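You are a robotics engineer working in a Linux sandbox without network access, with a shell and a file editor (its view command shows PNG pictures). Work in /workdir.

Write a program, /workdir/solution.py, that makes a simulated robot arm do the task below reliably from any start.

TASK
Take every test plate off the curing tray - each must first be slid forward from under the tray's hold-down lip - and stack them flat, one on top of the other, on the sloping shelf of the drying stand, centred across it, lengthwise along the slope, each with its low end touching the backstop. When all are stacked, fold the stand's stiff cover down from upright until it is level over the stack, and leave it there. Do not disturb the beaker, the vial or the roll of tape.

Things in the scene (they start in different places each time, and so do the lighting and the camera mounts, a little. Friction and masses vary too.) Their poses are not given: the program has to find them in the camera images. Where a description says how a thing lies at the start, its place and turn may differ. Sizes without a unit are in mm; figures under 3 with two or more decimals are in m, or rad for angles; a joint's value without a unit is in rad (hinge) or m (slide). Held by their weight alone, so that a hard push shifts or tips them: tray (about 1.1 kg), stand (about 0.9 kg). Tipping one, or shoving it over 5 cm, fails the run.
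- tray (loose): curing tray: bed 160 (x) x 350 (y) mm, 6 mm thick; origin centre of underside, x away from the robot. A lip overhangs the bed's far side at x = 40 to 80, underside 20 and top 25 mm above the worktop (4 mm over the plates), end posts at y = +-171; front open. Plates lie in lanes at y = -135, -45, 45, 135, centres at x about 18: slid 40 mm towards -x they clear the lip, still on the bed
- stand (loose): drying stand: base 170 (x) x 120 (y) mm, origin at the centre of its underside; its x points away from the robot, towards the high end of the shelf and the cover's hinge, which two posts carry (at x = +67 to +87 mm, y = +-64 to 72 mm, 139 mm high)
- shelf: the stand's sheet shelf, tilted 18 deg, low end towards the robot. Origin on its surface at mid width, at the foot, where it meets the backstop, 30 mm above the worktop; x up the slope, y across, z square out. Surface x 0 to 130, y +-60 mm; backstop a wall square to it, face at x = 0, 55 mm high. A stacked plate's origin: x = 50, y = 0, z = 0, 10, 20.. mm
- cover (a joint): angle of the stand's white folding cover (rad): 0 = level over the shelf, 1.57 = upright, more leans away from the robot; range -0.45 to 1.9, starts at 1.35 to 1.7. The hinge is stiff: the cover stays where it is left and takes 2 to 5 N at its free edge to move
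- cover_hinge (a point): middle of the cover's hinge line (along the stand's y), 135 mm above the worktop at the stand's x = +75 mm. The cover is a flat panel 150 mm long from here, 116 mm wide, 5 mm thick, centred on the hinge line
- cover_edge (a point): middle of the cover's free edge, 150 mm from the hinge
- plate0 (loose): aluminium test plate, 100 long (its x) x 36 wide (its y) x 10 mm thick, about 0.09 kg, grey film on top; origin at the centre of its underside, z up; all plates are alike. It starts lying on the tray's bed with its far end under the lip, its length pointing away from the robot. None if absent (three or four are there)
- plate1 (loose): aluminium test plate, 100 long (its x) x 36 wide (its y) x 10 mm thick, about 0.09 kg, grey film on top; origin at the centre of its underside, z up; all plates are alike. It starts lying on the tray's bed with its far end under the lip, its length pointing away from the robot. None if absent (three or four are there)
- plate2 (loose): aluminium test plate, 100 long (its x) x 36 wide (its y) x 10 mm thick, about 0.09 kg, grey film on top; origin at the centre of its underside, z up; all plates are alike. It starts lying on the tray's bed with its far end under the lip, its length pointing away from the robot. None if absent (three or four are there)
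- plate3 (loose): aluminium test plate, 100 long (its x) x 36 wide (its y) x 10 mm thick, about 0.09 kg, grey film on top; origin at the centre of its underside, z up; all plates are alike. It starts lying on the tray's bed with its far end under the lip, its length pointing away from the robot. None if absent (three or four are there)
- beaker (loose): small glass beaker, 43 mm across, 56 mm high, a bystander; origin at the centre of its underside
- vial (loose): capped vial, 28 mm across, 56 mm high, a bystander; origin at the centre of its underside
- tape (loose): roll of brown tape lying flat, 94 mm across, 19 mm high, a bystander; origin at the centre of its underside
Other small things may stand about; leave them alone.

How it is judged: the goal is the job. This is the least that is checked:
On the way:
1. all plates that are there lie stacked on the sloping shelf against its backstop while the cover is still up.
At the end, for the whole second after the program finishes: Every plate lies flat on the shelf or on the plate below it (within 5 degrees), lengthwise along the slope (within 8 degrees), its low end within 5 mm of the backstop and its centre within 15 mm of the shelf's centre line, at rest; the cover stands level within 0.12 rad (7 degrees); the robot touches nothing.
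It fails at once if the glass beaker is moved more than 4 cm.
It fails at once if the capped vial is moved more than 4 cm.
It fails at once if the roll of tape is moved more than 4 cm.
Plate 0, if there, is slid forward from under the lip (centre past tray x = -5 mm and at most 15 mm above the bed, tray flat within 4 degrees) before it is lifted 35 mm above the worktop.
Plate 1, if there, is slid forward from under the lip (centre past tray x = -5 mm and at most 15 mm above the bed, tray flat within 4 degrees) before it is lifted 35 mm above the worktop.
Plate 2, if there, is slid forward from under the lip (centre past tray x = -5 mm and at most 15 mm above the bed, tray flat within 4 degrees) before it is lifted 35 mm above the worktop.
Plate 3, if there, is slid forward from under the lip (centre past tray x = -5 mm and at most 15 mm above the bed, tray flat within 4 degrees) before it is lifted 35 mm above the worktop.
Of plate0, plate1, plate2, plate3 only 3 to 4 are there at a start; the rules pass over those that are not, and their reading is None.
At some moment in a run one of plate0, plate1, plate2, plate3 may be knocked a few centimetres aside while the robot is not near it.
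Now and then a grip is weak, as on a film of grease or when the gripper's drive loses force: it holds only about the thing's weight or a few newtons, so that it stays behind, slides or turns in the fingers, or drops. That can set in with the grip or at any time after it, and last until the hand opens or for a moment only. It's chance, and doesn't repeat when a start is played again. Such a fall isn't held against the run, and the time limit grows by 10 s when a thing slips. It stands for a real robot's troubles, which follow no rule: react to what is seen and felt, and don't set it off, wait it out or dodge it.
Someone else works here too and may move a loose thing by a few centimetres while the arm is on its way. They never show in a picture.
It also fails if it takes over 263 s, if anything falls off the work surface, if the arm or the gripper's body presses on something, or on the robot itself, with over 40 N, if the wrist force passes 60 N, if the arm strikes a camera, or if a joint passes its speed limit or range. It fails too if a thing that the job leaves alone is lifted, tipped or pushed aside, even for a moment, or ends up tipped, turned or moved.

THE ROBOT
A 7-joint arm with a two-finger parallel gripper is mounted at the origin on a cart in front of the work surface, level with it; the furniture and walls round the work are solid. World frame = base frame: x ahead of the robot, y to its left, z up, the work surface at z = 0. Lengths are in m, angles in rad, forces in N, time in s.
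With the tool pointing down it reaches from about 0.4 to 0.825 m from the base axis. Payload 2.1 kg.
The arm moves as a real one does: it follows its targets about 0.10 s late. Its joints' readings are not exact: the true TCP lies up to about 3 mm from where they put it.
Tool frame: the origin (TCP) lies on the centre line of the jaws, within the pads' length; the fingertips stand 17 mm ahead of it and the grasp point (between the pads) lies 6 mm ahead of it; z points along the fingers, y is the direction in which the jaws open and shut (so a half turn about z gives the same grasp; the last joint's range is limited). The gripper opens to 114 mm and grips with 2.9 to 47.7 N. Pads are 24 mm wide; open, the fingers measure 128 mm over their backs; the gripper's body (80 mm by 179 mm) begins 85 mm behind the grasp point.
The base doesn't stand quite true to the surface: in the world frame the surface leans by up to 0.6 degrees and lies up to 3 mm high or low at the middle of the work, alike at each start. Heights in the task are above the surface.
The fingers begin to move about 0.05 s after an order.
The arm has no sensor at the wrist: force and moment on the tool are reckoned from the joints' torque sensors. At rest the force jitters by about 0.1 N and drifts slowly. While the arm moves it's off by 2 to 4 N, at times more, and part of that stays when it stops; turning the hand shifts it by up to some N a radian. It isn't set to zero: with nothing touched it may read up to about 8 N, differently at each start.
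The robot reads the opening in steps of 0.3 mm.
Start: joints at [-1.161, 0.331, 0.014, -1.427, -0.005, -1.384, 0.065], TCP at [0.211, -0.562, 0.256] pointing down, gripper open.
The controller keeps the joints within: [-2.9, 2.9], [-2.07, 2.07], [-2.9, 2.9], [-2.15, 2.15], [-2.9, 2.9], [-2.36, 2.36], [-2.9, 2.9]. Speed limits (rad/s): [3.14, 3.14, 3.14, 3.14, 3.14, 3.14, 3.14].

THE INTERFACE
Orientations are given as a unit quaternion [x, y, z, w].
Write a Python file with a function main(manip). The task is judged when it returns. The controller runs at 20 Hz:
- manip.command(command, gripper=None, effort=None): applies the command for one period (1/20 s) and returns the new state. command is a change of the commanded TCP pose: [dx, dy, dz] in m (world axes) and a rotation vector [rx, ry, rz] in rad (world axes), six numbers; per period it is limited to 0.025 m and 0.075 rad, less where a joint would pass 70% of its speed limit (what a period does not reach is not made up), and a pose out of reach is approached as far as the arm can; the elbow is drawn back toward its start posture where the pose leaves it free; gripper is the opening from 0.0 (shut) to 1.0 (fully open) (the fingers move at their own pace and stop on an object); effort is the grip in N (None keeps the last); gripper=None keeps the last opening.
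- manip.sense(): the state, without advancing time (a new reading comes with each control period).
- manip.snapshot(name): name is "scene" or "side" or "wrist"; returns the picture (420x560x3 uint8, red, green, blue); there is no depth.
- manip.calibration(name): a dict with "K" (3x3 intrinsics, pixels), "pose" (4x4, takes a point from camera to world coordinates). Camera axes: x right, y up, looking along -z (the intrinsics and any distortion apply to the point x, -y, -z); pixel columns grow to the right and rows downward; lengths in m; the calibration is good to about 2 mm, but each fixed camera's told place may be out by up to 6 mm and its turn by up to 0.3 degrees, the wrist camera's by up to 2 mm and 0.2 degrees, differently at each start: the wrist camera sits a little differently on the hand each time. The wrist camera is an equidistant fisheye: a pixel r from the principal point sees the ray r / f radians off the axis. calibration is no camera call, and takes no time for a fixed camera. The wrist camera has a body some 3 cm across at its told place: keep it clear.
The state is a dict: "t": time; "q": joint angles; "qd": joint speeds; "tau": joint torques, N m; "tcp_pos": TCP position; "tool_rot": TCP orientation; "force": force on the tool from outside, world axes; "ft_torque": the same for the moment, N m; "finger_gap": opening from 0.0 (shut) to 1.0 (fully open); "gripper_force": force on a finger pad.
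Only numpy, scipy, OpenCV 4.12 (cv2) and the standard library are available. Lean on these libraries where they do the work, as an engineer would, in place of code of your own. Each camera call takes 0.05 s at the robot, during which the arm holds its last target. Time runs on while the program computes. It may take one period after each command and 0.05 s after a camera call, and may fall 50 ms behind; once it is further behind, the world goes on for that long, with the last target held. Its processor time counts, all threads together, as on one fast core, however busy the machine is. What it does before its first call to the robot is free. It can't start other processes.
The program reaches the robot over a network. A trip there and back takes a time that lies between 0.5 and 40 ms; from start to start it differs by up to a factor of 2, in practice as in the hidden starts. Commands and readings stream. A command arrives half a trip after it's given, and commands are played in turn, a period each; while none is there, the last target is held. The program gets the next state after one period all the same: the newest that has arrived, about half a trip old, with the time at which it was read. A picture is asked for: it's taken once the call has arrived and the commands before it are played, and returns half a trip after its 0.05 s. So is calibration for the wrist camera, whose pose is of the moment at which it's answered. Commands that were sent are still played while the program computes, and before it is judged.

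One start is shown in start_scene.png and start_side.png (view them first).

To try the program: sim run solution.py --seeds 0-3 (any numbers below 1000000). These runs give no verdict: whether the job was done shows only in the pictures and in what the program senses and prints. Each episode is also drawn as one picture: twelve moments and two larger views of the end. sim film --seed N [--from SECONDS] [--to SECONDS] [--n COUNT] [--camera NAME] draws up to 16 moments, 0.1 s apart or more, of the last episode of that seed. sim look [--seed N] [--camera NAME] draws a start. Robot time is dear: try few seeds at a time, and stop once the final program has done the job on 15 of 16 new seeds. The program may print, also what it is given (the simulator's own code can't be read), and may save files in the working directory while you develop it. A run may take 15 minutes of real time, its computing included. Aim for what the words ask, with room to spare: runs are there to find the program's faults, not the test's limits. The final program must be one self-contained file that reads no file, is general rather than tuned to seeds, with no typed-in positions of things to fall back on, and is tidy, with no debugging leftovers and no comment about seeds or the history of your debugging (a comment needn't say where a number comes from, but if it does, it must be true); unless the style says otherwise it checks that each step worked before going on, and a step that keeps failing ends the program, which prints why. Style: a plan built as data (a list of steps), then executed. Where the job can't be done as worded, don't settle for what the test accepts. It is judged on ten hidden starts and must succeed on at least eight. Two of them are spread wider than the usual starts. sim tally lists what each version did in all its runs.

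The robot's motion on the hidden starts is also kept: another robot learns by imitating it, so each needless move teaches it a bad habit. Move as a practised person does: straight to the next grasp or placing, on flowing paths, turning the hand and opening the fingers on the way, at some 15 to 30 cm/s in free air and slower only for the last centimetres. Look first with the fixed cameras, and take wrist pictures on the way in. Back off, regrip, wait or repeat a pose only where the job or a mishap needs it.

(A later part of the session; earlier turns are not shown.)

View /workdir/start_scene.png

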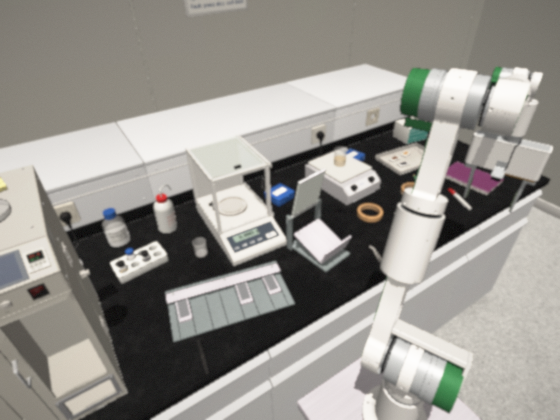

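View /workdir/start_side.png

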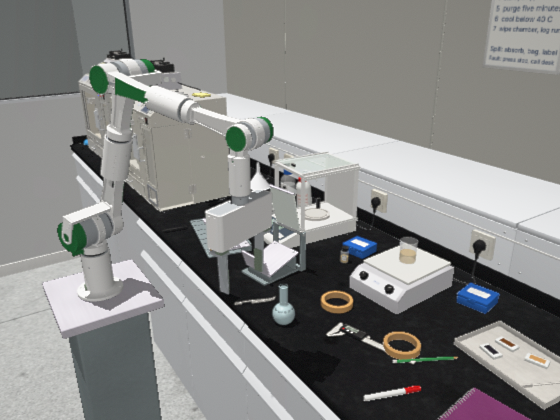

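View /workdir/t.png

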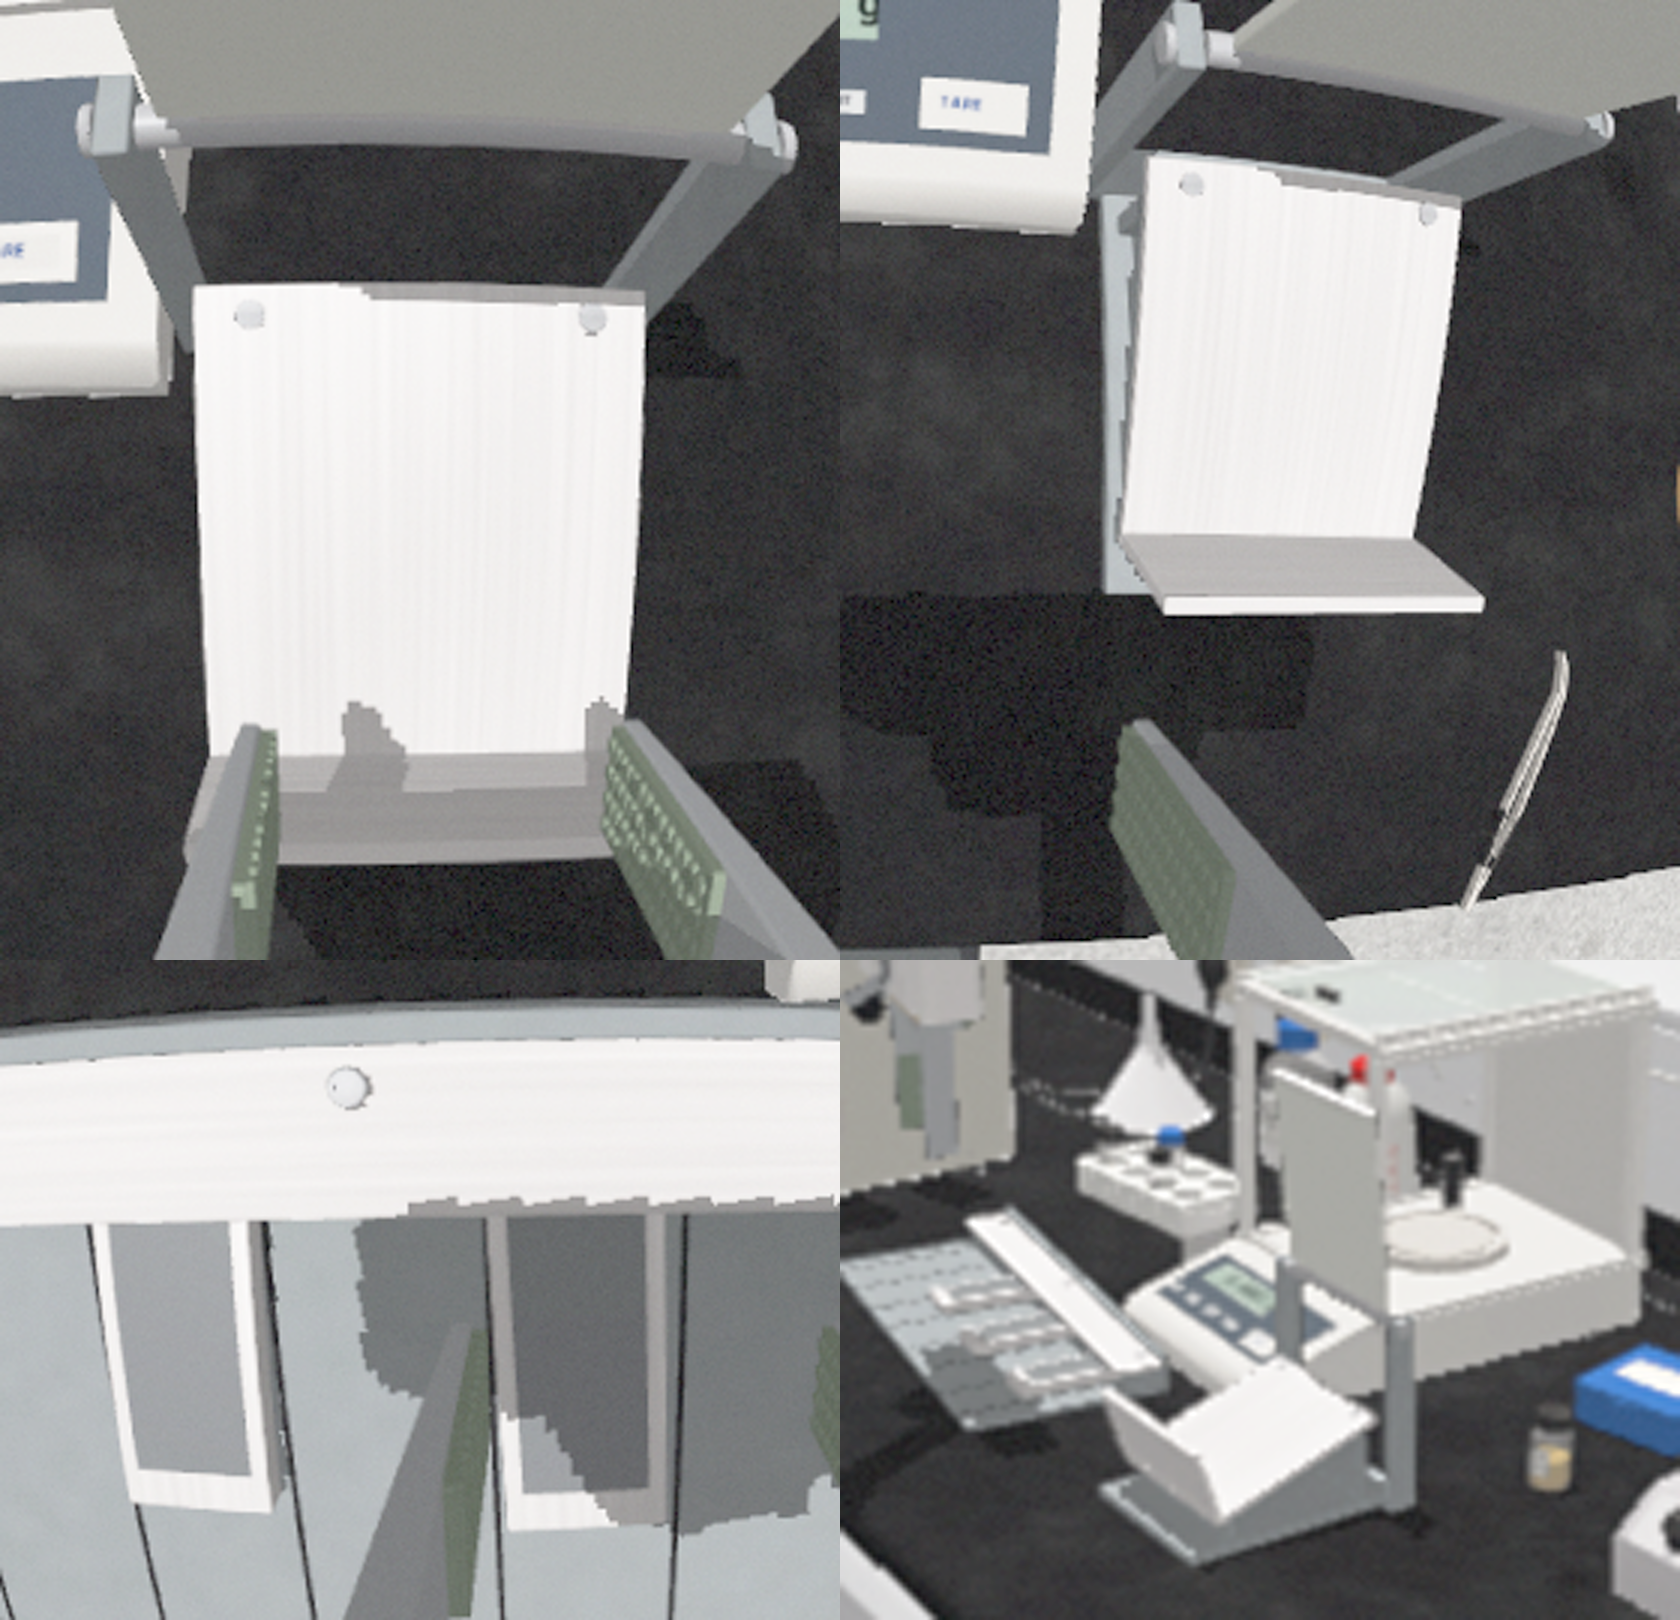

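```bash
cd /workdir; cat > vis.py <<'E'
from dataclasses import dataclass, field
import cv2
import numpy as np
from scipy.spatial.transform import Rotation

MM = 1e-3


# ------------------------------------------------------------------ geometry

def frame(x=0.0, y=0.0, z=0.0, yaw=0.0, rise=0.0):
    """Pose at (x, y, z), turned by yaw, its x axis climbing by rise."""
    cy, sy, cr, sr = np.cos(yaw), np.sin(yaw), np.cos(rise), np.sin(rise)
    return np.array([[cy * cr, -sy, -cy * sr, x], [sy * cr, cy, -sy * sr, y],
                     [sr, 0.0, cr, z], [0.0, 0.0, 0.0, 1.0]])


def inv(pose):
    out = np.eye(4)
    out[:3, :3] = pose[:3, :3].T
    out[:3, 3] = -pose[:3, 3] @ pose[:3, :3]
    return out


def apply(pose, points):
    return np.asarray(points) @ pose[:3, :3].T + pose[:3, 3]


def rotmat(rotvec):
    return cv2.Rodrigues(np.asarray(rotvec, float))[0]


def turn_between(a, b):
    """Rotation vector, in world axes, that takes pose a to pose b."""
    return Rotation.from_matrix(b[:3, :3] @ a[:3, :3].T).as_rotvec()


def blend(a, b, share):
    out = np.eye(4)
    out[:3, :3] = rotmat(turn_between(a, b) * share) @ a[:3, :3]
    out[:3, 3] = a[:3, 3] + (b[:3, 3] - a[:3, 3]) * share
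    return out


def yaw_of(pose):
    return np.arctan2(pose[1, 0], pose[0, 0])


def tilt_of(pose):
    return np.arccos(np.clip(pose[2, 2], -1, 1))


def distance(a, b):
    return np.linalg.norm(a[:3, 3] - b[:3, 3])


def box(x, y, z, pose=np.eye(4)):
    """A solid, (pose of its centre, half sizes), from its extents in mm."""
    span = np.array([x, y, z]) * MM
    return pose @ frame(*span.mean(1)), (span[:, 1] - span[:, 0]) / 2


def placed(pose, boxes):
    return [(pose @ centre, half) for centre, half in boxes]


# ------------------------------------------------------- shapes of the things

SLOPE = np.radians(18)
SHELF = frame(-60 * MM, 0, 30 * MM, rise=SLOPE)     # in the stand's frame
HINGE = frame(75 * MM, 0, 135 * MM)                 # in the stand's frame
LENGTH, WIDTH, THICK = 100 * MM, 36 * MM, 10 * MM   # of a plate
BED, LIP_X, LIP_TOP = 6 * MM, 40 * MM, 25 * MM      # in the tray's frame


@dataclass
class Shape:
    """Solids whose outlines show in a picture, and lines drawn on them.

    A line is (start, end, direction of its brighter side), in mm.
    """
    solids: list
    lines: list = field(default_factory=list)
    spacing: float = 10 * MM
    lighter: bool = True    # the solids are lighter than their background


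TRAY = Shape([box((-80, 80), (-175, 175), (0, 6)),
              box((40, 86), (-175, 175), (20, 25)),
              box((80, 86), (-175, 175), (0, 20))], spacing=14 * MM)
STAND = Shape([box((0, 130), (-60, 60), (-4, 0), SHELF),
               box((-4, 0), (-60, 60), (-4, 55), SHELF),
               box((-85, 85), (-60, 60), (0, 6)),
               box((67, 87), (64, 72), (0, 139)),
               box((67, 87), (-72, -64), (0, 139))])
COVER = Shape([box((-150, -8), (-58, 58), (-2.5, 2.5))], lighter=False)
FILM_X, FILM_Y = 42, 14
PLATE = Shape([box((-50, 50), (-18, 18), (0, 10))],
              [((-FILM_X, s * FILM_Y, 10), (FILM_X, s * FILM_Y, 10), (0, s, 0)) for s in (-1, 1)]
              + [((s * FILM_X, -FILM_Y, 10), (s * FILM_X, FILM_Y, 10), (s, 0, 0)) for s in (-1, 1)],
              spacing=5 * MM)


def cover_pose(stand, angle):
    return stand @ HINGE @ frame(rise=-angle)


# -------------------------------------------------------------------- vision

@dataclass
class Edges:
    """Points on a shape's edges, in its own frame."""
    point: np.ndarray
    along: np.ndarray
    bright: np.ndarray      # direction of the brighter side
    line: np.ndarray        # index of the drawn line, -1 on an outline

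    def __getitem__(self, keep):
        return Edges(self.point[keep], self.along[keep], self.bright[keep], self.line[keep])

    def __len__(self):
        return len(self.point)


def hidden(points, eye, solids):
    """Which of the points have a solid between them and the eye."""
    out = np.zeros(len(points), bool)
    for centre, half in solids:
        local = inv(centre)
        start = apply(local, points)
        ray = apply(local, eye) - start + 1e-12
        half = half - 0.3 * MM
        a, b = (-half - start) / ray, (half - start) / ray
        enter, leave = np.minimum(a, b).max(1), np.maximum(a, b).min(1)
        out |= (enter < leave) & (leave > 0) & (enter < 1)
    return out


def edges_from(shape, eye):
    """The outlines and lines of a shape that show from an eye given in its frame."""
    segments = [(np.array(a) * MM, np.array(b) * MM, np.array(side, float), i)
                for i, (a, b, side) in enumerate(shape.lines)]
    for centre, half in shape.solids:
        seen_from = apply(inv(centre), eye)
        axes = centre[:3, :3].T
        for k in range(3):
            i, j = (k + 1) % 3, (k + 2) % 3
            for si, sj in ((1, 1), (1, -1), (-1, 1), (-1, -1)):
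                if (si * seen_from[i] > half[i]) != (sj * seen_from[j] > half[j]):
                    mid = centre[:3, 3] + si * half[i] * axes[i] + sj * half[j] * axes[j]
                    segments.append((mid - half[k] * axes[k], mid + half[k] * axes[k],
                                     -si * axes[i] - sj * axes[j], -1))
    rows = []
    for a, b, side, line in segments:
        length = np.linalg.norm(b - a)
        n = int(length / shape.spacing)
        share = (np.arange(n)[:, None] + 0.5) / max(n, 1)
        rows.append(np.c_[a + share * (b - a), np.tile(np.r_[(b - a) / length, side, line], (n, 1))])
    rows = np.vstack(rows)
    edges = Edges(rows[:, :3], rows[:, 3:6], rows[:, 6:9], rows[:, 9].astype(int))
    return edges[~hidden(edges.point, eye, shape.solids)]


class View:
    """A picture with its camera. Brightness is logarithmic, so shade leaves contrast unchanged."""

    SECTORS = 16

    def __init__(self, image, intrinsics, pose, fisheye=False, blockers=()):
        self.K, self.pose, self.fisheye, self.blockers = intrinsics, pose, fisheye, list(blockers)
        self.eye = pose[:3, 3]
        grey = cv2.cvtColor(image, cv2.COLOR_RGB2GRAY).astype(np.float32)
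        self.light = cv2.GaussianBlur(cv2.log(grey + 25), (0, 0), 0.7)
        self.strong = 0.06 if fisheye else 0.04     # brightness slope per pixel of a clear edge
        self._sectors = None

    def pixels(self, local):
        """Pixels of points given in camera coordinates."""
        x, y, depth = local[..., 0], -local[..., 1], -local[..., 2]
        if self.fisheye:
            radius = np.sqrt(x * x + y * y) + 1e-9
            scale = np.arctan2(radius, depth) / radius
        else:
            scale = 1 / np.maximum(depth, 1e-3)
        K = self.K.astype(local.dtype)
        return np.stack([K[0, 2] + K[0, 0] * x * scale, K[1, 2] + K[1, 1] * y * scale], -1)

    def project(self, pose, points):
        return self.pixels(apply(inv(self.pose) @ pose, points))

    def normals(self, pose, edges):
        """Pixels of the edge points, and unit normals towards the brighter side."""
        uv = self.project(pose, edges.point)
        along = self.project(pose, edges.point + MM * edges.along) - uv
        side = self.project(pose, edges.point + MM * edges.bright) - uv
        normal = along[:, ::-1] * (1, -1) / (np.linalg.norm(along, axis=1, keepdims=True) + 1e-9)
        return uv, normal * np.where((normal * side).sum(1) < 0, -1, 1)[:, None]

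    def visible(self, shape, pose, others=()):
        edges = edges_from(shape, apply(inv(pose), self.eye))
        uv = self.project(pose, edges.point)
        inside = ((uv > 3) & (uv < np.array(self.light.shape[::-1]) - 4)).all(1)
        return edges[inside & ~hidden(apply(pose, edges.point), self.eye, self.blockers + list(others))]

    def steps(self, uv, normal, reach, signed):
        """Offset along each normal of the likeliest brightness step, and its clearness from 0 to 1."""
        offsets = np.arange(-reach - 1, reach + 1.01, 0.5)
        grid = (uv[:, None] + normal[:, None] * offsets[:, None]).astype(np.float32)
        across = (normal[:, None, ::-1] * (1, -1)).astype(np.float32)
        profile = sum(cv2.remap(self.light, grid + k * across, None, cv2.INTER_LINEAR,
                                borderMode=cv2.BORDER_REPLICATE) for k in (-1, 0, 1)) / 3
        slope = profile[:, 2:] - profile[:, :-2]
        slope = slope if signed else np.abs(slope)
        before, mid, after = slope[:, :-2], slope[:, 1:-1], slope[:, 2:]
        offsets = offsets[2:-2]
        clear = np.clip(mid / self.strong, 0, 1) * (mid >= before) * (mid >= after)
        best = (clear * (1 - 0.5 * np.abs(offsets) / reach)).argmax(1)
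        pick = np.arange(len(uv)), best
        bend = np.minimum(before[pick] - 2 * mid[pick] + after[pick], -1e-6)
        shift = np.clip(0.25 * (before[pick] - after[pick]) / bend, -0.25, 0.25)
        return offsets[best] + shift, clear[pick]

    def sectors(self):
        """Half-size maps of edge clearness near each pixel, one per direction."""
        if self._sectors is None:
            gx = cv2.Sobel(self.light, cv2.CV_32F, 1, 0, scale=1 / 8)
            gy = cv2.Sobel(self.light, cv2.CV_32F, 0, 1, scale=1 / 8)
            size, angle = cv2.cartToPolar(gx, gy)
            clear = (np.clip(size / self.strong - 0.25, 0, 1) * 255).astype(np.uint8)
            sector = (angle * (self.SECTORS / 2 / np.pi)).astype(np.uint8) % self.SECTORS
            spread = np.ones((4, 4) if self.fisheye else (2, 2), np.uint8)
            maps = np.array([cv2.dilate(clear * (sector == k), spread)[::2, ::2] for k in range(self.SECTORS)])
            maps = np.maximum(maps, np.roll(maps, 1, 0))
            maps[:, [0, -1]] = maps[:, :, [0, -1]] = 0
            self._sectors = maps
        return self._sectors


@dataclass
class Fit:
    pose: np.ndarray
    support: float      # share of the visible edge points that the picture confirms
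    count: int          # number of visible edge points
    lines: np.ndarray   # confirmed points on each drawn line


def refine(view, shape, pose, slack, others=(), reaches=(6, 3, 2, 1.5), prior=None):
    """Move a pose until the shape's edges lie on the picture's.

    slack is how far the pose may be out, along and about its own three axes.
    """
    prior = pose if prior is None else prior
    weight = 1 / np.asarray(slack) ** 2
    edges = view.visible(shape, pose, others)
    if len(edges) < 8:
        return Fit(pose, 0.0, len(edges), np.zeros(len(shape.lines)))
    motions = np.concatenate([np.broadcast_to(np.eye(3)[:, None], (3, len(edges), 3)),
                              np.cross(np.eye(3)[:, None], edges.point[None])])
    for reach in reaches:
        uv, normal = view.normals(pose, edges)
        offset, clear = view.steps(uv, normal, reach, shape.lighter)
        jacobian = (((view.project(pose, edges.point + 1e-5 * motions) - uv) * normal).sum(2) / 1e-5).T
        away = inv(pose) @ prior
        pull = np.r_[away[:3, 3], turn_between(np.eye(4), away)]
        step = np.zeros(6)
        for scale in (reach, reach / 2, reach / 3):
            w = clear ** 2 / (1 + ((offset - jacobian @ step) / scale) ** 2) ** 2
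            step = np.linalg.solve(jacobian.T * w @ jacobian + np.diag(weight),
                                   jacobian.T @ (w * offset) + weight * pull)
        move = frame(*step[:3])
        move[:3, :3] = rotmat(step[3:])
        pose = pose @ move
    agree = clear * (np.abs(offset - jacobian @ step) < 1.0)
    lines = np.array([agree[edges.line == i].sum() for i in range(len(shape.lines))])
    return Fit(pose, float(agree.mean()), len(edges), lines)


def search(view, edges, centre, xs, ys, yaws, keep=3, apart=15 * MM):
    """The best-matching poses on a grid of shifts and turns in the plane of a pose."""
    maps = view.sectors()
    camera = (inv(view.pose) @ centre).astype(np.float32)
    shifts = np.stack(np.meshgrid(xs, ys, [0.0]), -1).reshape(-1, 3).astype(np.float32)
    moved = shifts @ camera[:3, :3].T
    order = np.random.default_rng(0).permutation(len(edges))
    edges, few = edges[order], 16
    found = []
    for yaw in yaws:
        turned = centre @ frame(yaw=yaw)
        points = apply(inv(view.pose) @ turned, edges.point).astype(np.float32)
        normal = view.normals(turned, edges)[1]
        sector = np.round(np.arctan2(normal[:, 1], normal[:, 0]) * view.SECTORS / 2 / np.pi).astype(int) % view.SECTORS

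        def match(cells, part):
            uv = (view.pixels(moved[cells, None] + points[part]) / 2 + 0.5).astype(np.int32)
            return maps[sector[part], uv[..., 1].clip(0, maps.shape[1] - 1),
                        uv[..., 0].clip(0, maps.shape[2] - 1)].mean(1)

        cells = np.argsort(-match(slice(None), slice(few)))[:max(40, len(shifts) // 25)]
        score = match(cells, slice(None))
        found += [(score[i], shifts[cells[i]], yaw) for i in np.argsort(-score)[:4 * keep]]
    best = []
    for _, shift, yaw in sorted(found, key=lambda entry: -entry[0]):
        pose = centre @ frame(*shift, yaw=yaw)
        if all(distance(pose, other) > apart for other in best):
            best.append(pose)
            if len(best) == keep:
                break
    return best
E
cat > tv.py <<'E'
import pickle,cv2,numpy as np,time
from vis import *
np.set_printoptions(precision=2,suppress=True,linewidth=200)
def tool(s):
    T=np.eye(4);T[:3,:3]=Rotation.from_quat(s['tool_rot']).as_matrix();T[:3,3]=s['tcp_pos'];return T
def draw(im,v,shape,pose,f,col=(255,0,0),others=()):
    e=v.visible(shape,pose,others)
    for u in v.project(pose,e.point): cv2.circle(im,tuple(((u+.5)*f-.5).round().astype(int).tolist()),1,col,-1)
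def show(T): return np.r_[T[:3,3]*1000,np.degrees(Rotation.from_matrix(T[:3,:3]).as_euler('xyz'))]
E
cat > v3.py <<'E'
from tv import *
log,pics=pickle.load(open('d/ex1.pkl','rb'))
W=[p for p in pics if p['n']=='wrist']
for p in W: print(p['tag'],show(inv(tool(p['s2']))@p['c']['pose']))
HE=inv(tool(W[0]['s2']))@W[0]['c']['pose']
ims=[]
for p in W[1:]:
  for back in ((0.05,0) if p['tag']=='mv' else (0.05,)):
    sh=(p['s1']['t']-back-p['s0']['t'])/(p['s1']['t']-p['s0']['t'])
    v=View(p['im'],p['c']['K'],blend(tool(p['s0']),tool(p['s1']),sh)@HE,True)
    sl=[.02,.02,.005,.01,.01,.1]
    t0=time.time()
    r=[]
    for S,g in((TRAY,frame(.535,.17,0,-.15)),(STAND,frame(.535,-.18,0,0))):
        e=v.visible(S,g)
        if len(e)<20: r.append(Fit(g,0,0,0));continue
        c=search(v,e,g,np.arange(-.04,.04,.004),np.arange(-.04,.04,.004),np.arange(-.12,.13,.04),1)[0]
        r.append(refine(v,S,c,sl))
    print(p['tag'],back,*[(show(f.pose),round(f.support,2),f.count) for f in r],round(time.time()-t0,3))
    if back:
        im=cv2.resize(p['im'],None,fx=2,fy=2,interpolation=cv2.INTER_CUBIC)
        draw(im,v,TRAY,r[0].pose,2);draw(im,v,STAND,r[1].pose,2)
        for y in(-.135,-.045,.045):
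            f=refine(v,PLATE,r[0].pose@frame(.018,y,.006),[.01,.01,1e-4,1e-3,1e-3,.1],placed(r[0].pose,TRAY.solids))
            draw(im,v,PLATE,f.pose,2,(0,160,0),placed(r[0].pose,TRAY.solids))
        ims.append(im)
cv2.imwrite('t.png',np.vstack([np.hstack([ims[4],ims[6]]),np.hstack([ims[7],ims[8]])])[:,:,::-1])
E
python3 v3.py
```

View /workdir/t.png

```text
start [  79.75  -18.47 -163.02  164.56    0.02   90.01]
mv [  79.75  -18.47 -163.02  164.56    0.02   90.01]
mv [  79.93  -16.96 -163.46  164.58    0.05   90.04]
tray [  79.75  -18.46 -163.02  164.56    0.02   90.01]
mv [  79.75  -18.47 -163.02  164.56    0.02   90.01]
tray2 [  79.75  -18.47 -163.02  164.56    0.02   90.01]
tray3 [  79.75  -18.47 -163.02  164.56    0.02   90.01]
mv [  80.42  -20.57 -162.69  164.47    0.01   89.9 ]
stand [  79.74  -18.46 -163.02  164.56    0.02   90.01]
stand2 [  79.75  -18.47 -163.02  164.56    0.02   90.01]
cover [  79.75  -18.47 -163.02  164.56    0.02   90.01]
mv 0.05 (array([536.23, 183.19,  -0.77,   0.39,  -0.04,  -8.05]), 0.57, 97) (array([ 549.17, -181.84,    0.1 ,   -0.12,   -0.22,    0.42]), 0.77, 133) 0.026
mv 0 (array([536.69, 197.82,  -2.44,  -0.03,   0.05,  -7.39]), 0.74, 97) (array([ 551.75, -165.99,   -3.04,   -0.08,   -0.4 ,    0.82]), 0.77, 129) 0.022
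mv 0.05 (array([538.04, 184.32,   1.24,   0.02,   0.11,  -7.81]), 0.76, 97) (array([ 550.53, -179.  ,    0.44,   -0.11,   -0.36,    0.47]), 0.7, 133) 0.023
mv 0 (array([538.77, 196.03,  -1.71,   0.02,   0.08,  -7.64]), 0.76, 97) (array([ 552.4 , -167.2 ,   -2.63,   -0.1 ,   -0.47,    0.63]), 0.68, 133) 0.022
tray 0.05 (array([538.38, 182.94,   0.94,   0.02,   0.23,  -7.83]), 0.75, 97) (array([ 551.02, -180.23,    0.79,   -0.4 ,   -0.3 ,    0.64]), 0.76, 85) 0.023
mv 0.05 (array([539.15, 182.84,  -0.7 ,   0.16,  -0.  ,  -7.82]), 0.72, 97) (array([ 551.13, -181.77,   -2.59,   -0.37,   -0.06,   -0.28]), 0.76, 59) 0.02
mv 0 (array([544.29, 182.88,  -7.62,   0.19,  -0.07,  -7.86]), 0.72, 97) (array([ 555.79, -180.36,   -6.47,    0.12,   -0.39,   -0.67]), 0.65, 58) 0.02
tray2 0.05 (array([532.31, 183.67,   0.35,  -0.03,  -0.13,  -7.86]), 0.66, 122) (array([ 539.25, -183.8 ,   -0.  ,   -0.  ,   -0.01,    3.86]), 0.48, 21) 0.021
tray3 0.05 (array([532.12, 184.17,   0.54,  -0.26,   0.03,  -7.92]), 0.47, 121) (array([ 535., -180.,    0.,    0.,    0.,    0.]), 0, 0) 0.018
mv 0.05 (array([537.26, 179.85,   2.09,  -0.18,   0.09,  -7.88]), 0.75, 101) (array([ 549.56, -183.62,    4.35,   -0.05,   -0.57,    0.25]), 0.71, 154) 0.023
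mv 0 (array([537.81, 168.92,   0.29,   0.67,  -0.03,  -8.27]), 0.53, 101) (array([ 549.27, -196.41,    1.18,    0.15,   -0.26,    0.11]), 0.69, 144) 0.024
stand 0.05 (array([534.71, 187.29, -10.04,   0.18,  -0.01,  -7.88]), 0.74, 72) (array([ 548.19, -182.74,    0.53,   -0.16,   -0.51,    0.32]), 0.81, 137) 0.024
stand2 0.05 (array([532.97, 187.52,  -9.92,   0.22,  -0.07,  -7.91]), 0.71, 51) (array([ 548.12, -182.74,   -0.87,    0.2 ,    0.34,    0.28]), 0.71, 123) 0.023
cover 0.05 (array([529.18, 181.83,  -1.67,  -0.11,  -0.01,  -7.88]), 0.61, 127) (array([ 547.77, -184.1 ,    1.63,   -0.07,    0.07,    0.33]), 0.4, 148) 0.023
```

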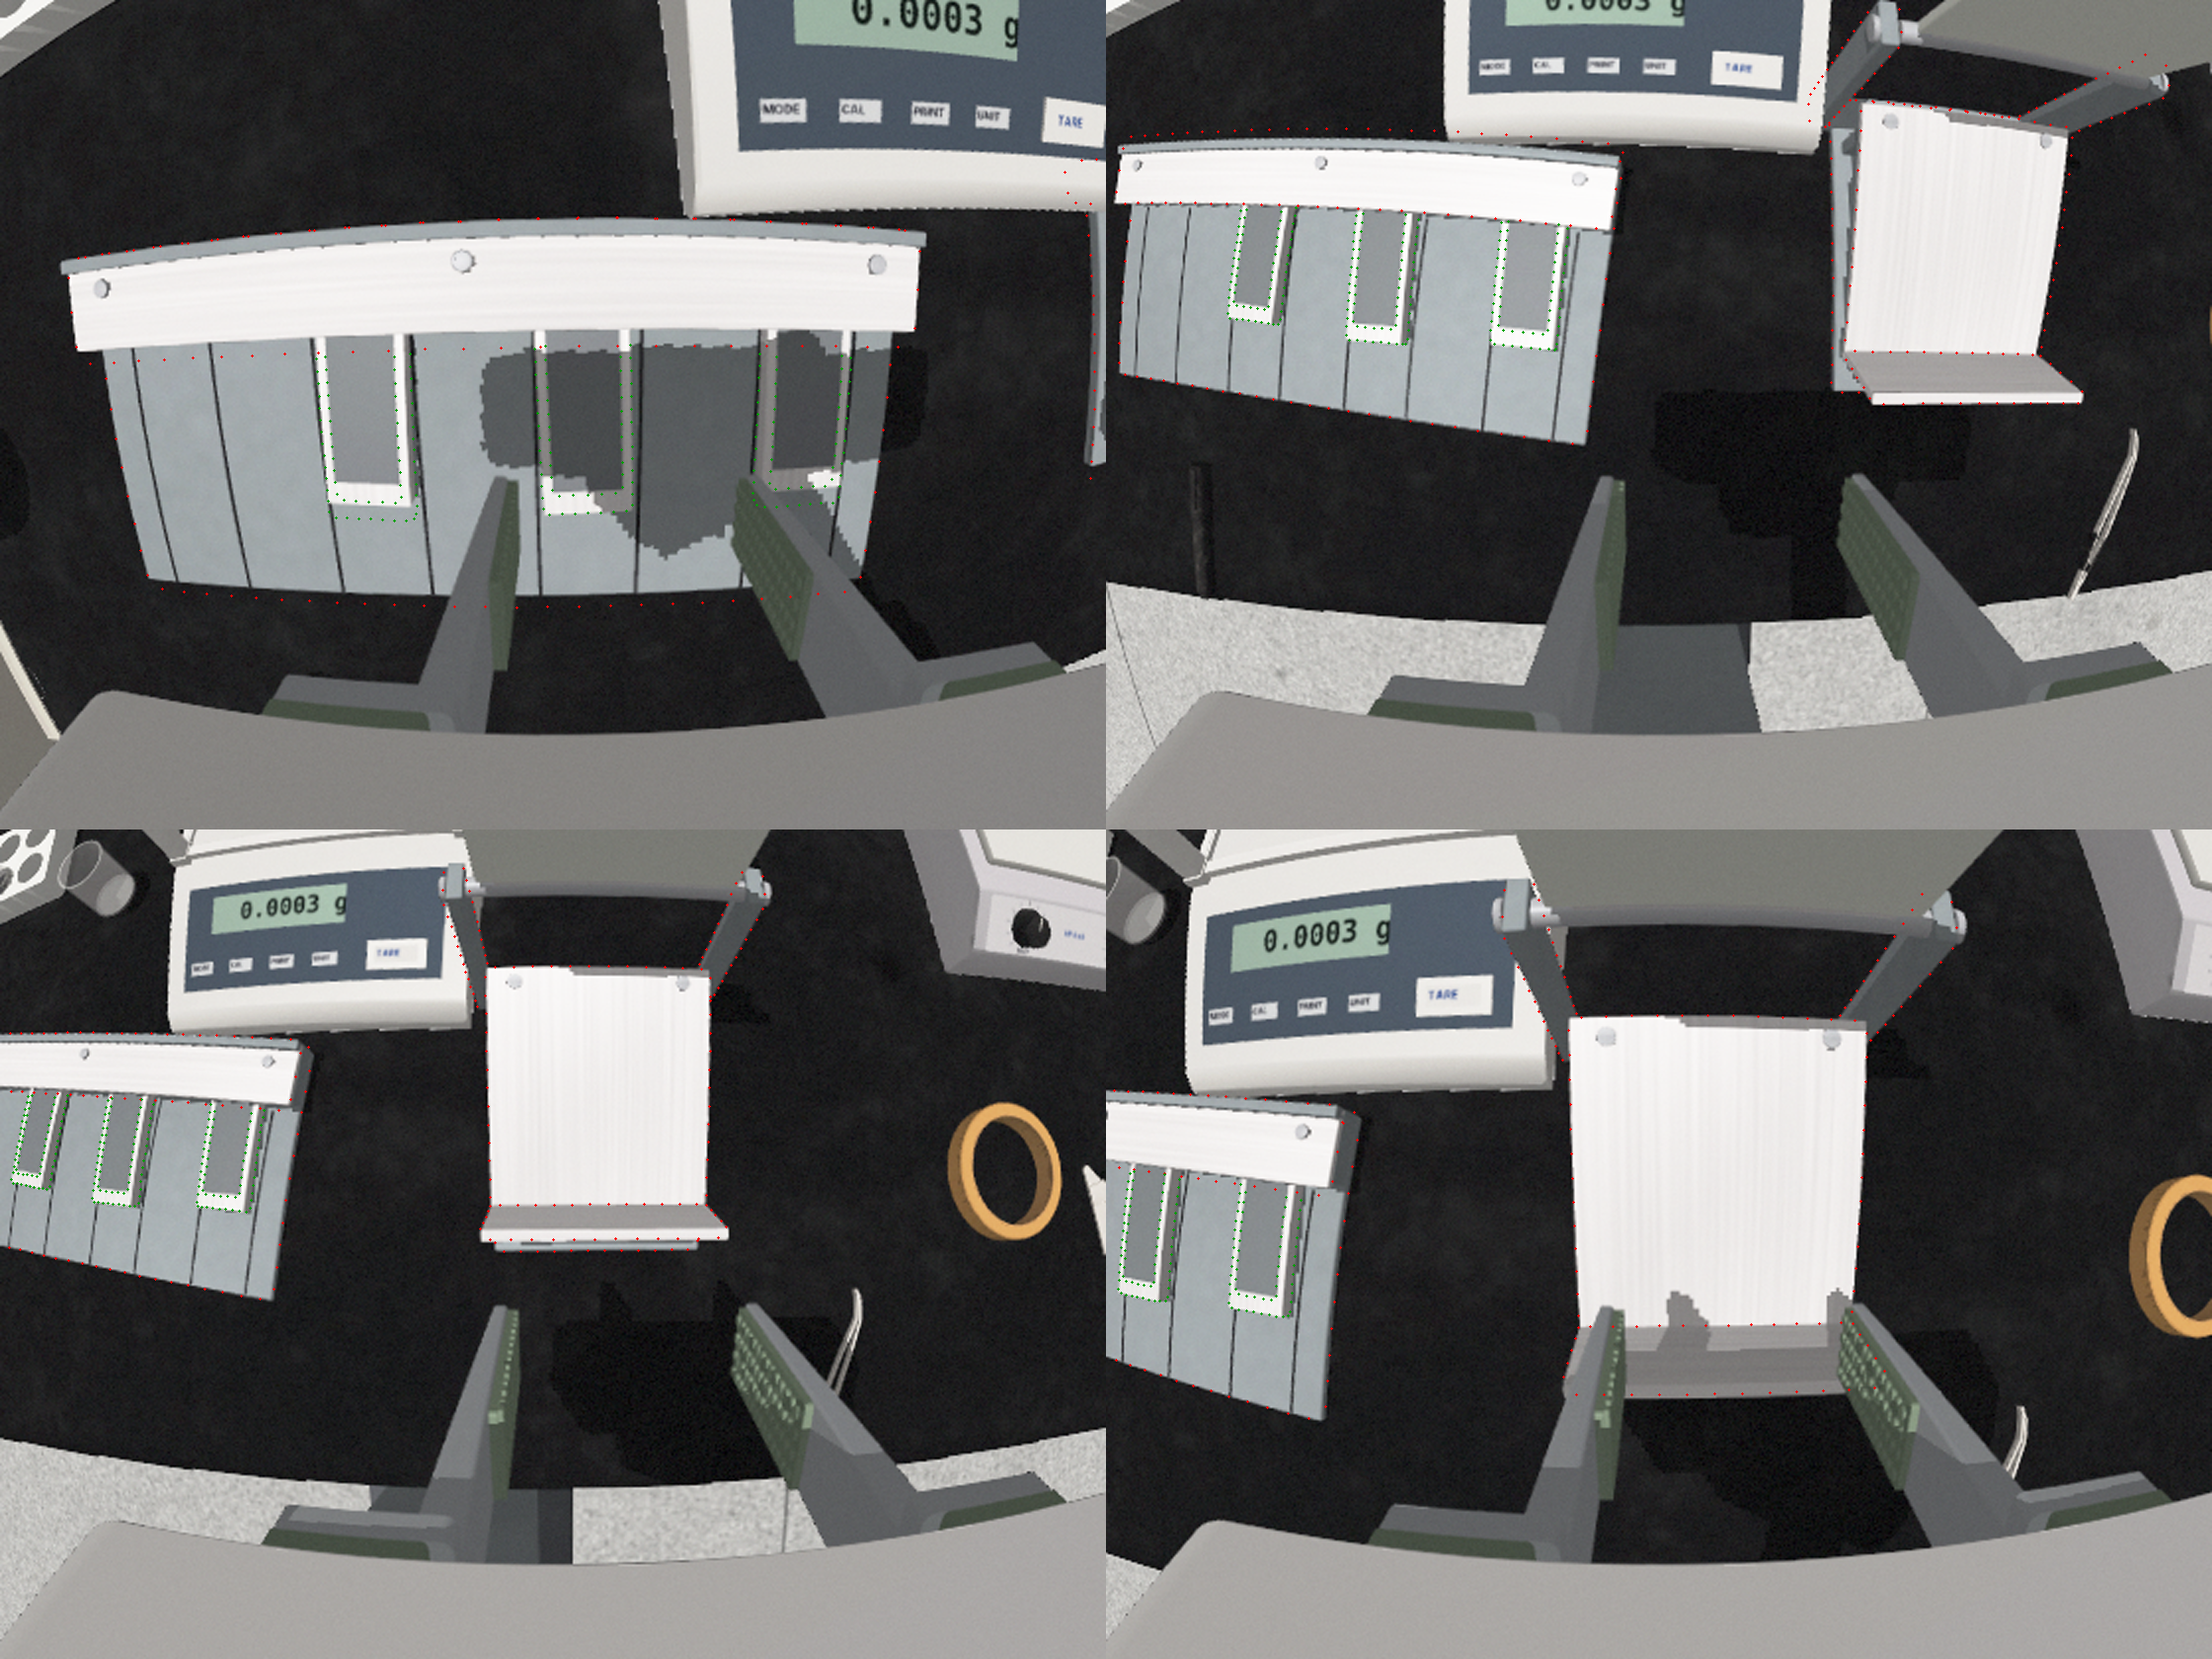

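```bash
cd /workdir; cat > v4.py <<'E'
from tv import *
log,pics=pickle.load(open('d/ex1.pkl','rb'))
W=[p for p in pics if p['n']=='wrist']
HE=inv(tool(W[0]['s2']))@W[0]['c']['pose']
V=[]
for p in W[1:]:
    sh=(p['s1']['t']-.05-p['s0']['t'])/(p['s1']['t']-p['s0']['t'])
    V.append(View(p['im'],p['c']['K'],blend(tool(p['s0']),tool(p['s1']),sh)@HE,True))
sl=[.02,.02,.005,.01,.01,.1]
def sc(v,S,g,sl,o=()):
    f=refine(v,S,g,sl,o,reaches=(4,3,2,1.5))
    e=v.visible(S,f.pose,o);uv,n=v.normals(f.pose,e);of,c=v.steps(uv,n,2,True)
    return (c*np.exp(-of**2/.5)).mean()
def tray(p): return Shape([box((-80,80),(-175,175),(0,6)),box((40,p[0]),(-175,175),(20,25)),box((p[1],p[2]),(-175,175),(0,p[3]))],spacing=.007)
def stand(p):
    SH=frame(p[0]*MM,0,.03,rise=SLOPE)
    return Shape([box((0,130),(-60,60),(-p[1],0),SH),box((-p[2],0),(-60,60),(-p[1],55),SH),box((-85,85),(-60,60),(0,p[3])),box((67,87),(64,72),(0,139)),box((67,87),(-72,-64),(0,139))],spacing=.005)
def plate(p):
    a,b=p
    return Shape(PLATE.solids,[((-a, s * b, 10), (a, s * b, 10), (0, s, 0)) for s in (-1, 1)]+[((s * a, -b, 10), (s * a, b, 10), (s, 0, 0)) for s in (-1, 1)],.003)
TP=frame(.538,.183,0,-.137)
def cd(f,p,steps):
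    b=f(p)
    for st in steps:
      for it in range(3):
        for i in range(len(p)):
            for d in(-st,st):
                q=list(p);q[i]+=d;s=f(q)
                if s>b:b,p=s,q
    print(p,b)
cd(lambda p:np.mean([sc(V[i],tray(p),TP,sl) for i in(0,1,2,3,4,5,6,7)]),[76,74,80,30],(2,1,.5))
cd(lambda p:np.mean([sc(V[i],stand(p),frame(.545,-.182,0,.007),sl) for i in(0,1,2,6,7,8)]),[-55,4,6,6],(2,1,.5))
def pl(p):
    r=[]
    for i in (2,3,4,5):
      for x,y in((.018,-.135),(.016,-.045),(.022,.045)):
        o=placed(TP,TRAY.solids)
        g=TP@frame(x,y,.006);v=V[i]
        g=search(v,v.visible(PLATE,g,o),g,np.arange(-.01,.01,.001),np.arange(-.006,.006,.001),[-.03,0,.03],1)[0]
        r.append(sc(v,plate(p),g,[.01,.01,1e-3,1e-3,1e-3,.1],o))
    return np.mean(r)
cd(pl,[42,14],(1,.5,.25))
E
python3 v4.py
```

```text
[76, 75, 80, 27] 0.8488197678095256
[-60.5, 2, 6, -3.5] 0.654508843936591
[40.25, 14] 0.7651411549399763
/workdir/vis.py:158: RuntimeWarning: invalid value encountered in divide
  rows.append(np.c_[a + share * (b - a), np.tile(np.r_[(b - a) / length, side, line], (n, 1))])
```

```bash
cd /workdir; sed -i '/^cd(/d' v4.py; cat > v5.py <<'E'
exec(open('v4.py').read())
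def sb(t,b): return Shape([box((0,130),(-60,60),(-t,0),SHELF),box((-b,0),(-60,60),(-t,55),SHELF)],spacing=.004)
for t in (2,3,4,5,6):
    print(t,[round(np.mean([sc(V[i],sb(t,b),frame(.549,-.182,0,.007),sl) for i in(0,1,2,6,7,8)]),3) for b in (3,4,5,6,7)])
P=[refine(V[i],sb(4,5),frame(.549,-.182,0,.007),sl).pose for i in(0,1,2,6,7,8)]
for p in P:print(show(p))
posts=Shape(STAND.solids[3:],spacing=.004)
base=Shape(STAND.solids[2:3],spacing=.004)
for S in(posts,base):
  for dx in range(-10,5):
    r=[]
    for i,p in zip((0,1,2,6,7,8),P):
        g=p@frame(dx*MM);v=V[i]
        e=v.visible(S,g,placed(p,sb(4,5).solids));uv,n=v.normals(g,e);of,c=v.steps(uv,n,2,False)
        r.append((c*np.exp(-of**2/.5)).mean())
    print(dx,np.array(r))
for q in ([76,75,80,27],[74,74,80,27],[74,74,80,28],[80,75,80,26],[75,75,80,25],[80,75,80,25],[75,74,80,30],[75,76,80,30]):
    print(q,np.array([sc(V[i],tray(q),TP,sl) for i in(0,1,2,3,4,5,6,7)]),show(refine(V[4],tray(q),TP,sl).pose))
E
python3 v5.py
```

```text
2 [np.float64(0.689), np.float64(0.776), np.float64(0.855), np.float64(0.839), np.float64(0.743)]
3 [np.float64(0.677), np.float64(0.751), np.float64(0.835), np.float64(0.829), np.float64(0.745)]
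4 [np.float64(0.682), np.float64(0.744), np.float64(0.816), np.float64(0.813), np.float64(0.742)]
5 [np.float64(0.666), np.float64(0.751), np.float64(0.827), np.float64(0.81), np.float64(0.719)]
6 [np.float64(0.646), np.float64(0.734), np.float64(0.82), np.float64(0.812), np.float64(0.72)]
[ 549.16 -181.91   -1.01    0.42   -0.19    0.35]
[ 550.5  -178.91   -0.92    0.77   -0.15    0.41]
[ 550.7  -183.15    0.21    0.03   -0.21    0.1 ]
[ 549.32 -183.8    -0.03    0.69   -0.27    0.39]
[ 547.92 -182.55    0.59    0.12   -0.14    0.32]
[ 548.22 -182.71   -0.25    0.2    -0.12    0.3 ]
-10 [0.17 0.14 0.19 0.14 0.19 0.14]
-9 [0.23 0.17 0.2  0.14 0.22 0.13]
-8 [0.21 0.17 0.19 0.16 0.28 0.12]
-7 [0.17 0.25 0.2  0.18 0.29 0.18]
-6 [0.16 0.38 0.16 0.26 0.25 0.28]
-5 [0.18 0.25 0.17 0.2  0.2  0.14]
-4 [0.18 0.18 0.2  0.12 0.16 0.11]
-3 [0.16 0.14 0.21 0.09 0.2  0.12]
-2 [0.17 0.11 0.2  0.11 0.29 0.16]
-1 [0.16 0.18 0.12 0.15 0.47 0.33]
0 [0.26 0.44 0.2  0.4  0.61 0.53]
1 [0.49 0.44 0.42 0.51 0.63 0.53]
2 [0.52 0.15 0.16 0.26 0.48 0.28]
3 [0.37 0.13 0.17 0.1  0.37 0.18]
4 [0.16 0.28 0.18 0.1  0.29 0.15]
Traceback (most recent call last):
  File "/workdir/v5.py", line 14, in <module>
    e=v.visible(S,g,placed(p,sb(4,5).solids));uv,n=v.normals(g,e);of,c=v.steps(uv,n,2,False)
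                                                                       ~~~~~~~^^^^^^^^^^^^^^
  File "/workdir/vis.py", line 210, in steps
    profile = sum(cv2.remap(self.light, grid + k * across, None, cv2.INTER_LINEAR,
              ~~~^^^^^^^^^^^^^^^^^^^^^^^^^^^^^^^^^^^^^^^^^^^^^^^^^^^^^^^^^^^^^^^^^
  File "/workdir/vis.py", line 210, in <genexpr>
    profile = sum(cv2.remap(self.light, grid + k * across, None, cv2.INTER_LINEAR,
                  ~~~~~~~~~^^^^^^^^^^^^^^^^^^^^^^^^^^^^^^^^^^^^^^^^^^^^^^^^^^^^^^^
cv2.error: OpenCV(4.12.0) /io/opencv/modules/imgproc/src/imgwarp.cpp:1703: error: (-215:Assertion failed) !_map1.empty() in function 'remap'
```

```bash
cd /workdir; python3 - <<'E'
s=open('vis.py').read()
s=s.replace("Brightness is logarithmic, so shade leaves contrast unchanged.","Contrast is taken relative to brightness, so shade leaves it unchanged.")
s=s.replace("cv2.GaussianBlur(cv2.log(grey + 25), (0, 0), 0.7)","cv2.GaussianBlur(grey, (0, 0), 0.7) + 25")
s=s.replace("np.clip(mid / self.strong, 0, 1)","np.clip(mid / profile[:, 2:-2] / self.strong, 0, 1)")
s=s.replace("np.clip(size / self.strong - 0.25","np.clip(size / self.light / self.strong - 0.25")
s=s.replace("FILM_X, FILM_Y = 42, 14","FILM_X, FILM_Y = 40, 14")
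s=s.replace("(67, 87), (64","(68, 82), (64").replace("(67, 87), (-72","(68, 82), (-72")
s=s.replace("box((40, 86), (-175, 175), (20, 25))","box((40, 75), (-175, 175), (20, 25))").replace("box((80, 86), (-175, 175), (0, 20))","box((75, 80), (-175, 175), (0, 27))")
open('vis.py','w').write(s)
E
sed -i 's/^for S in(posts,base)/for S in(posts,)/; s/range(-10,5)/range(-3,4)/' v5.py; echo 'cd(pl,[40,14],(1,.5,.25))
cd(lambda p:np.mean([sc(V[i],tray(p),TP,sl) for i in(0,1,2,3,4,5,6,7)]),[75,74,80,28],(2,1,.5))' >> v5.py; python3 v5.py
```

```text
2 [np.float64(0.687), np.float64(0.774), np.float64(0.848), np.float64(0.829), np.float64(0.736)]
3 [np.float64(0.673), np.float64(0.755), np.float64(0.828), np.float64(0.817), np.float64(0.731)]
4 [np.float64(0.667), np.float64(0.738), np.float64(0.808), np.float64(0.806), np.float64(0.729)]
5 [np.float64(0.648), np.float64(0.729), np.float64(0.802), np.float64(0.789), np.float64(0.701)]
6 [np.float64(0.629), np.float64(0.705), np.float64(0.784), np.float64(0.778), np.float64(0.699)]
[ 549.14 -181.95   -1.57    0.46   -0.12    0.3 ]
[ 550.42 -179.65   -1.8     1.19   -0.12    0.29]
[ 550.7  -183.67   -0.25    0.03   -0.17    0.11]
[ 549.36 -183.94   -0.5     0.83   -0.25    0.37]
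[ 548.17 -182.54   -0.63    0.2    -0.25    0.34]
[ 548.22 -182.78   -0.78    0.2    -0.12    0.32]
-3 [0.15 0.12 0.17 0.11 0.24 0.08]
-2 [0.13 0.12 0.12 0.12 0.33 0.12]
-1 [0.17 0.27 0.11 0.28 0.41 0.34]
0 [0.4  0.47 0.26 0.39 0.46 0.46]
1 [0.5  0.27 0.17 0.27 0.41 0.25]
2 [0.39 0.08 0.17 0.13 0.36 0.12]
3 [0.22 0.21 0.19 0.08 0.4  0.15]
[76, 75, 80, 27] [0.93 0.9  0.89 0.93 0.73 0.68 0.88 0.87] [538.14 182.24  -0.04   0.34  -0.13  -7.84]
[74, 74, 80, 27] [0.89 0.85 0.85 0.88 0.69 0.65 0.83 0.79] [538.06 182.24  -0.1    0.35  -0.16  -7.84]
[74, 74, 80, 28] [0.9  0.86 0.85 0.89 0.69 0.65 0.83 0.8 ] [538.06 182.23  -0.1    0.35  -0.17  -7.84]
[80, 75, 80, 26] [0.93 0.91 0.88 0.91 0.75 0.59 0.88 0.88] [538.1  182.22  -0.09   0.36  -0.14  -7.84]
[75, 75, 80, 25] [0.75 0.72 0.7  0.72 0.63 0.68 0.71 0.71] [538.13 182.23  -0.06   0.34  -0.11  -7.84]
[80, 75, 80, 25] [0.93 0.9  0.87 0.9  0.75 0.59 0.87 0.9 ] [538.11 182.22  -0.08   0.36  -0.13  -7.84]
[75, 74, 80, 30] [0.9  0.84 0.83 0.9  0.7  0.65 0.82 0.75] [538.03 182.2   -0.19   0.37  -0.08  -7.85]
[75, 76, 80, 30] [0.76 0.7  0.66 0.72 0.6  0.57 0.69 0.65] [537.99 182.21  -0.22   0.37  -0.1   -7.85]
[40.5, 14] 0.7696397475507307
[76, 75, 80, 25.5] 0.8555455476901929
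```

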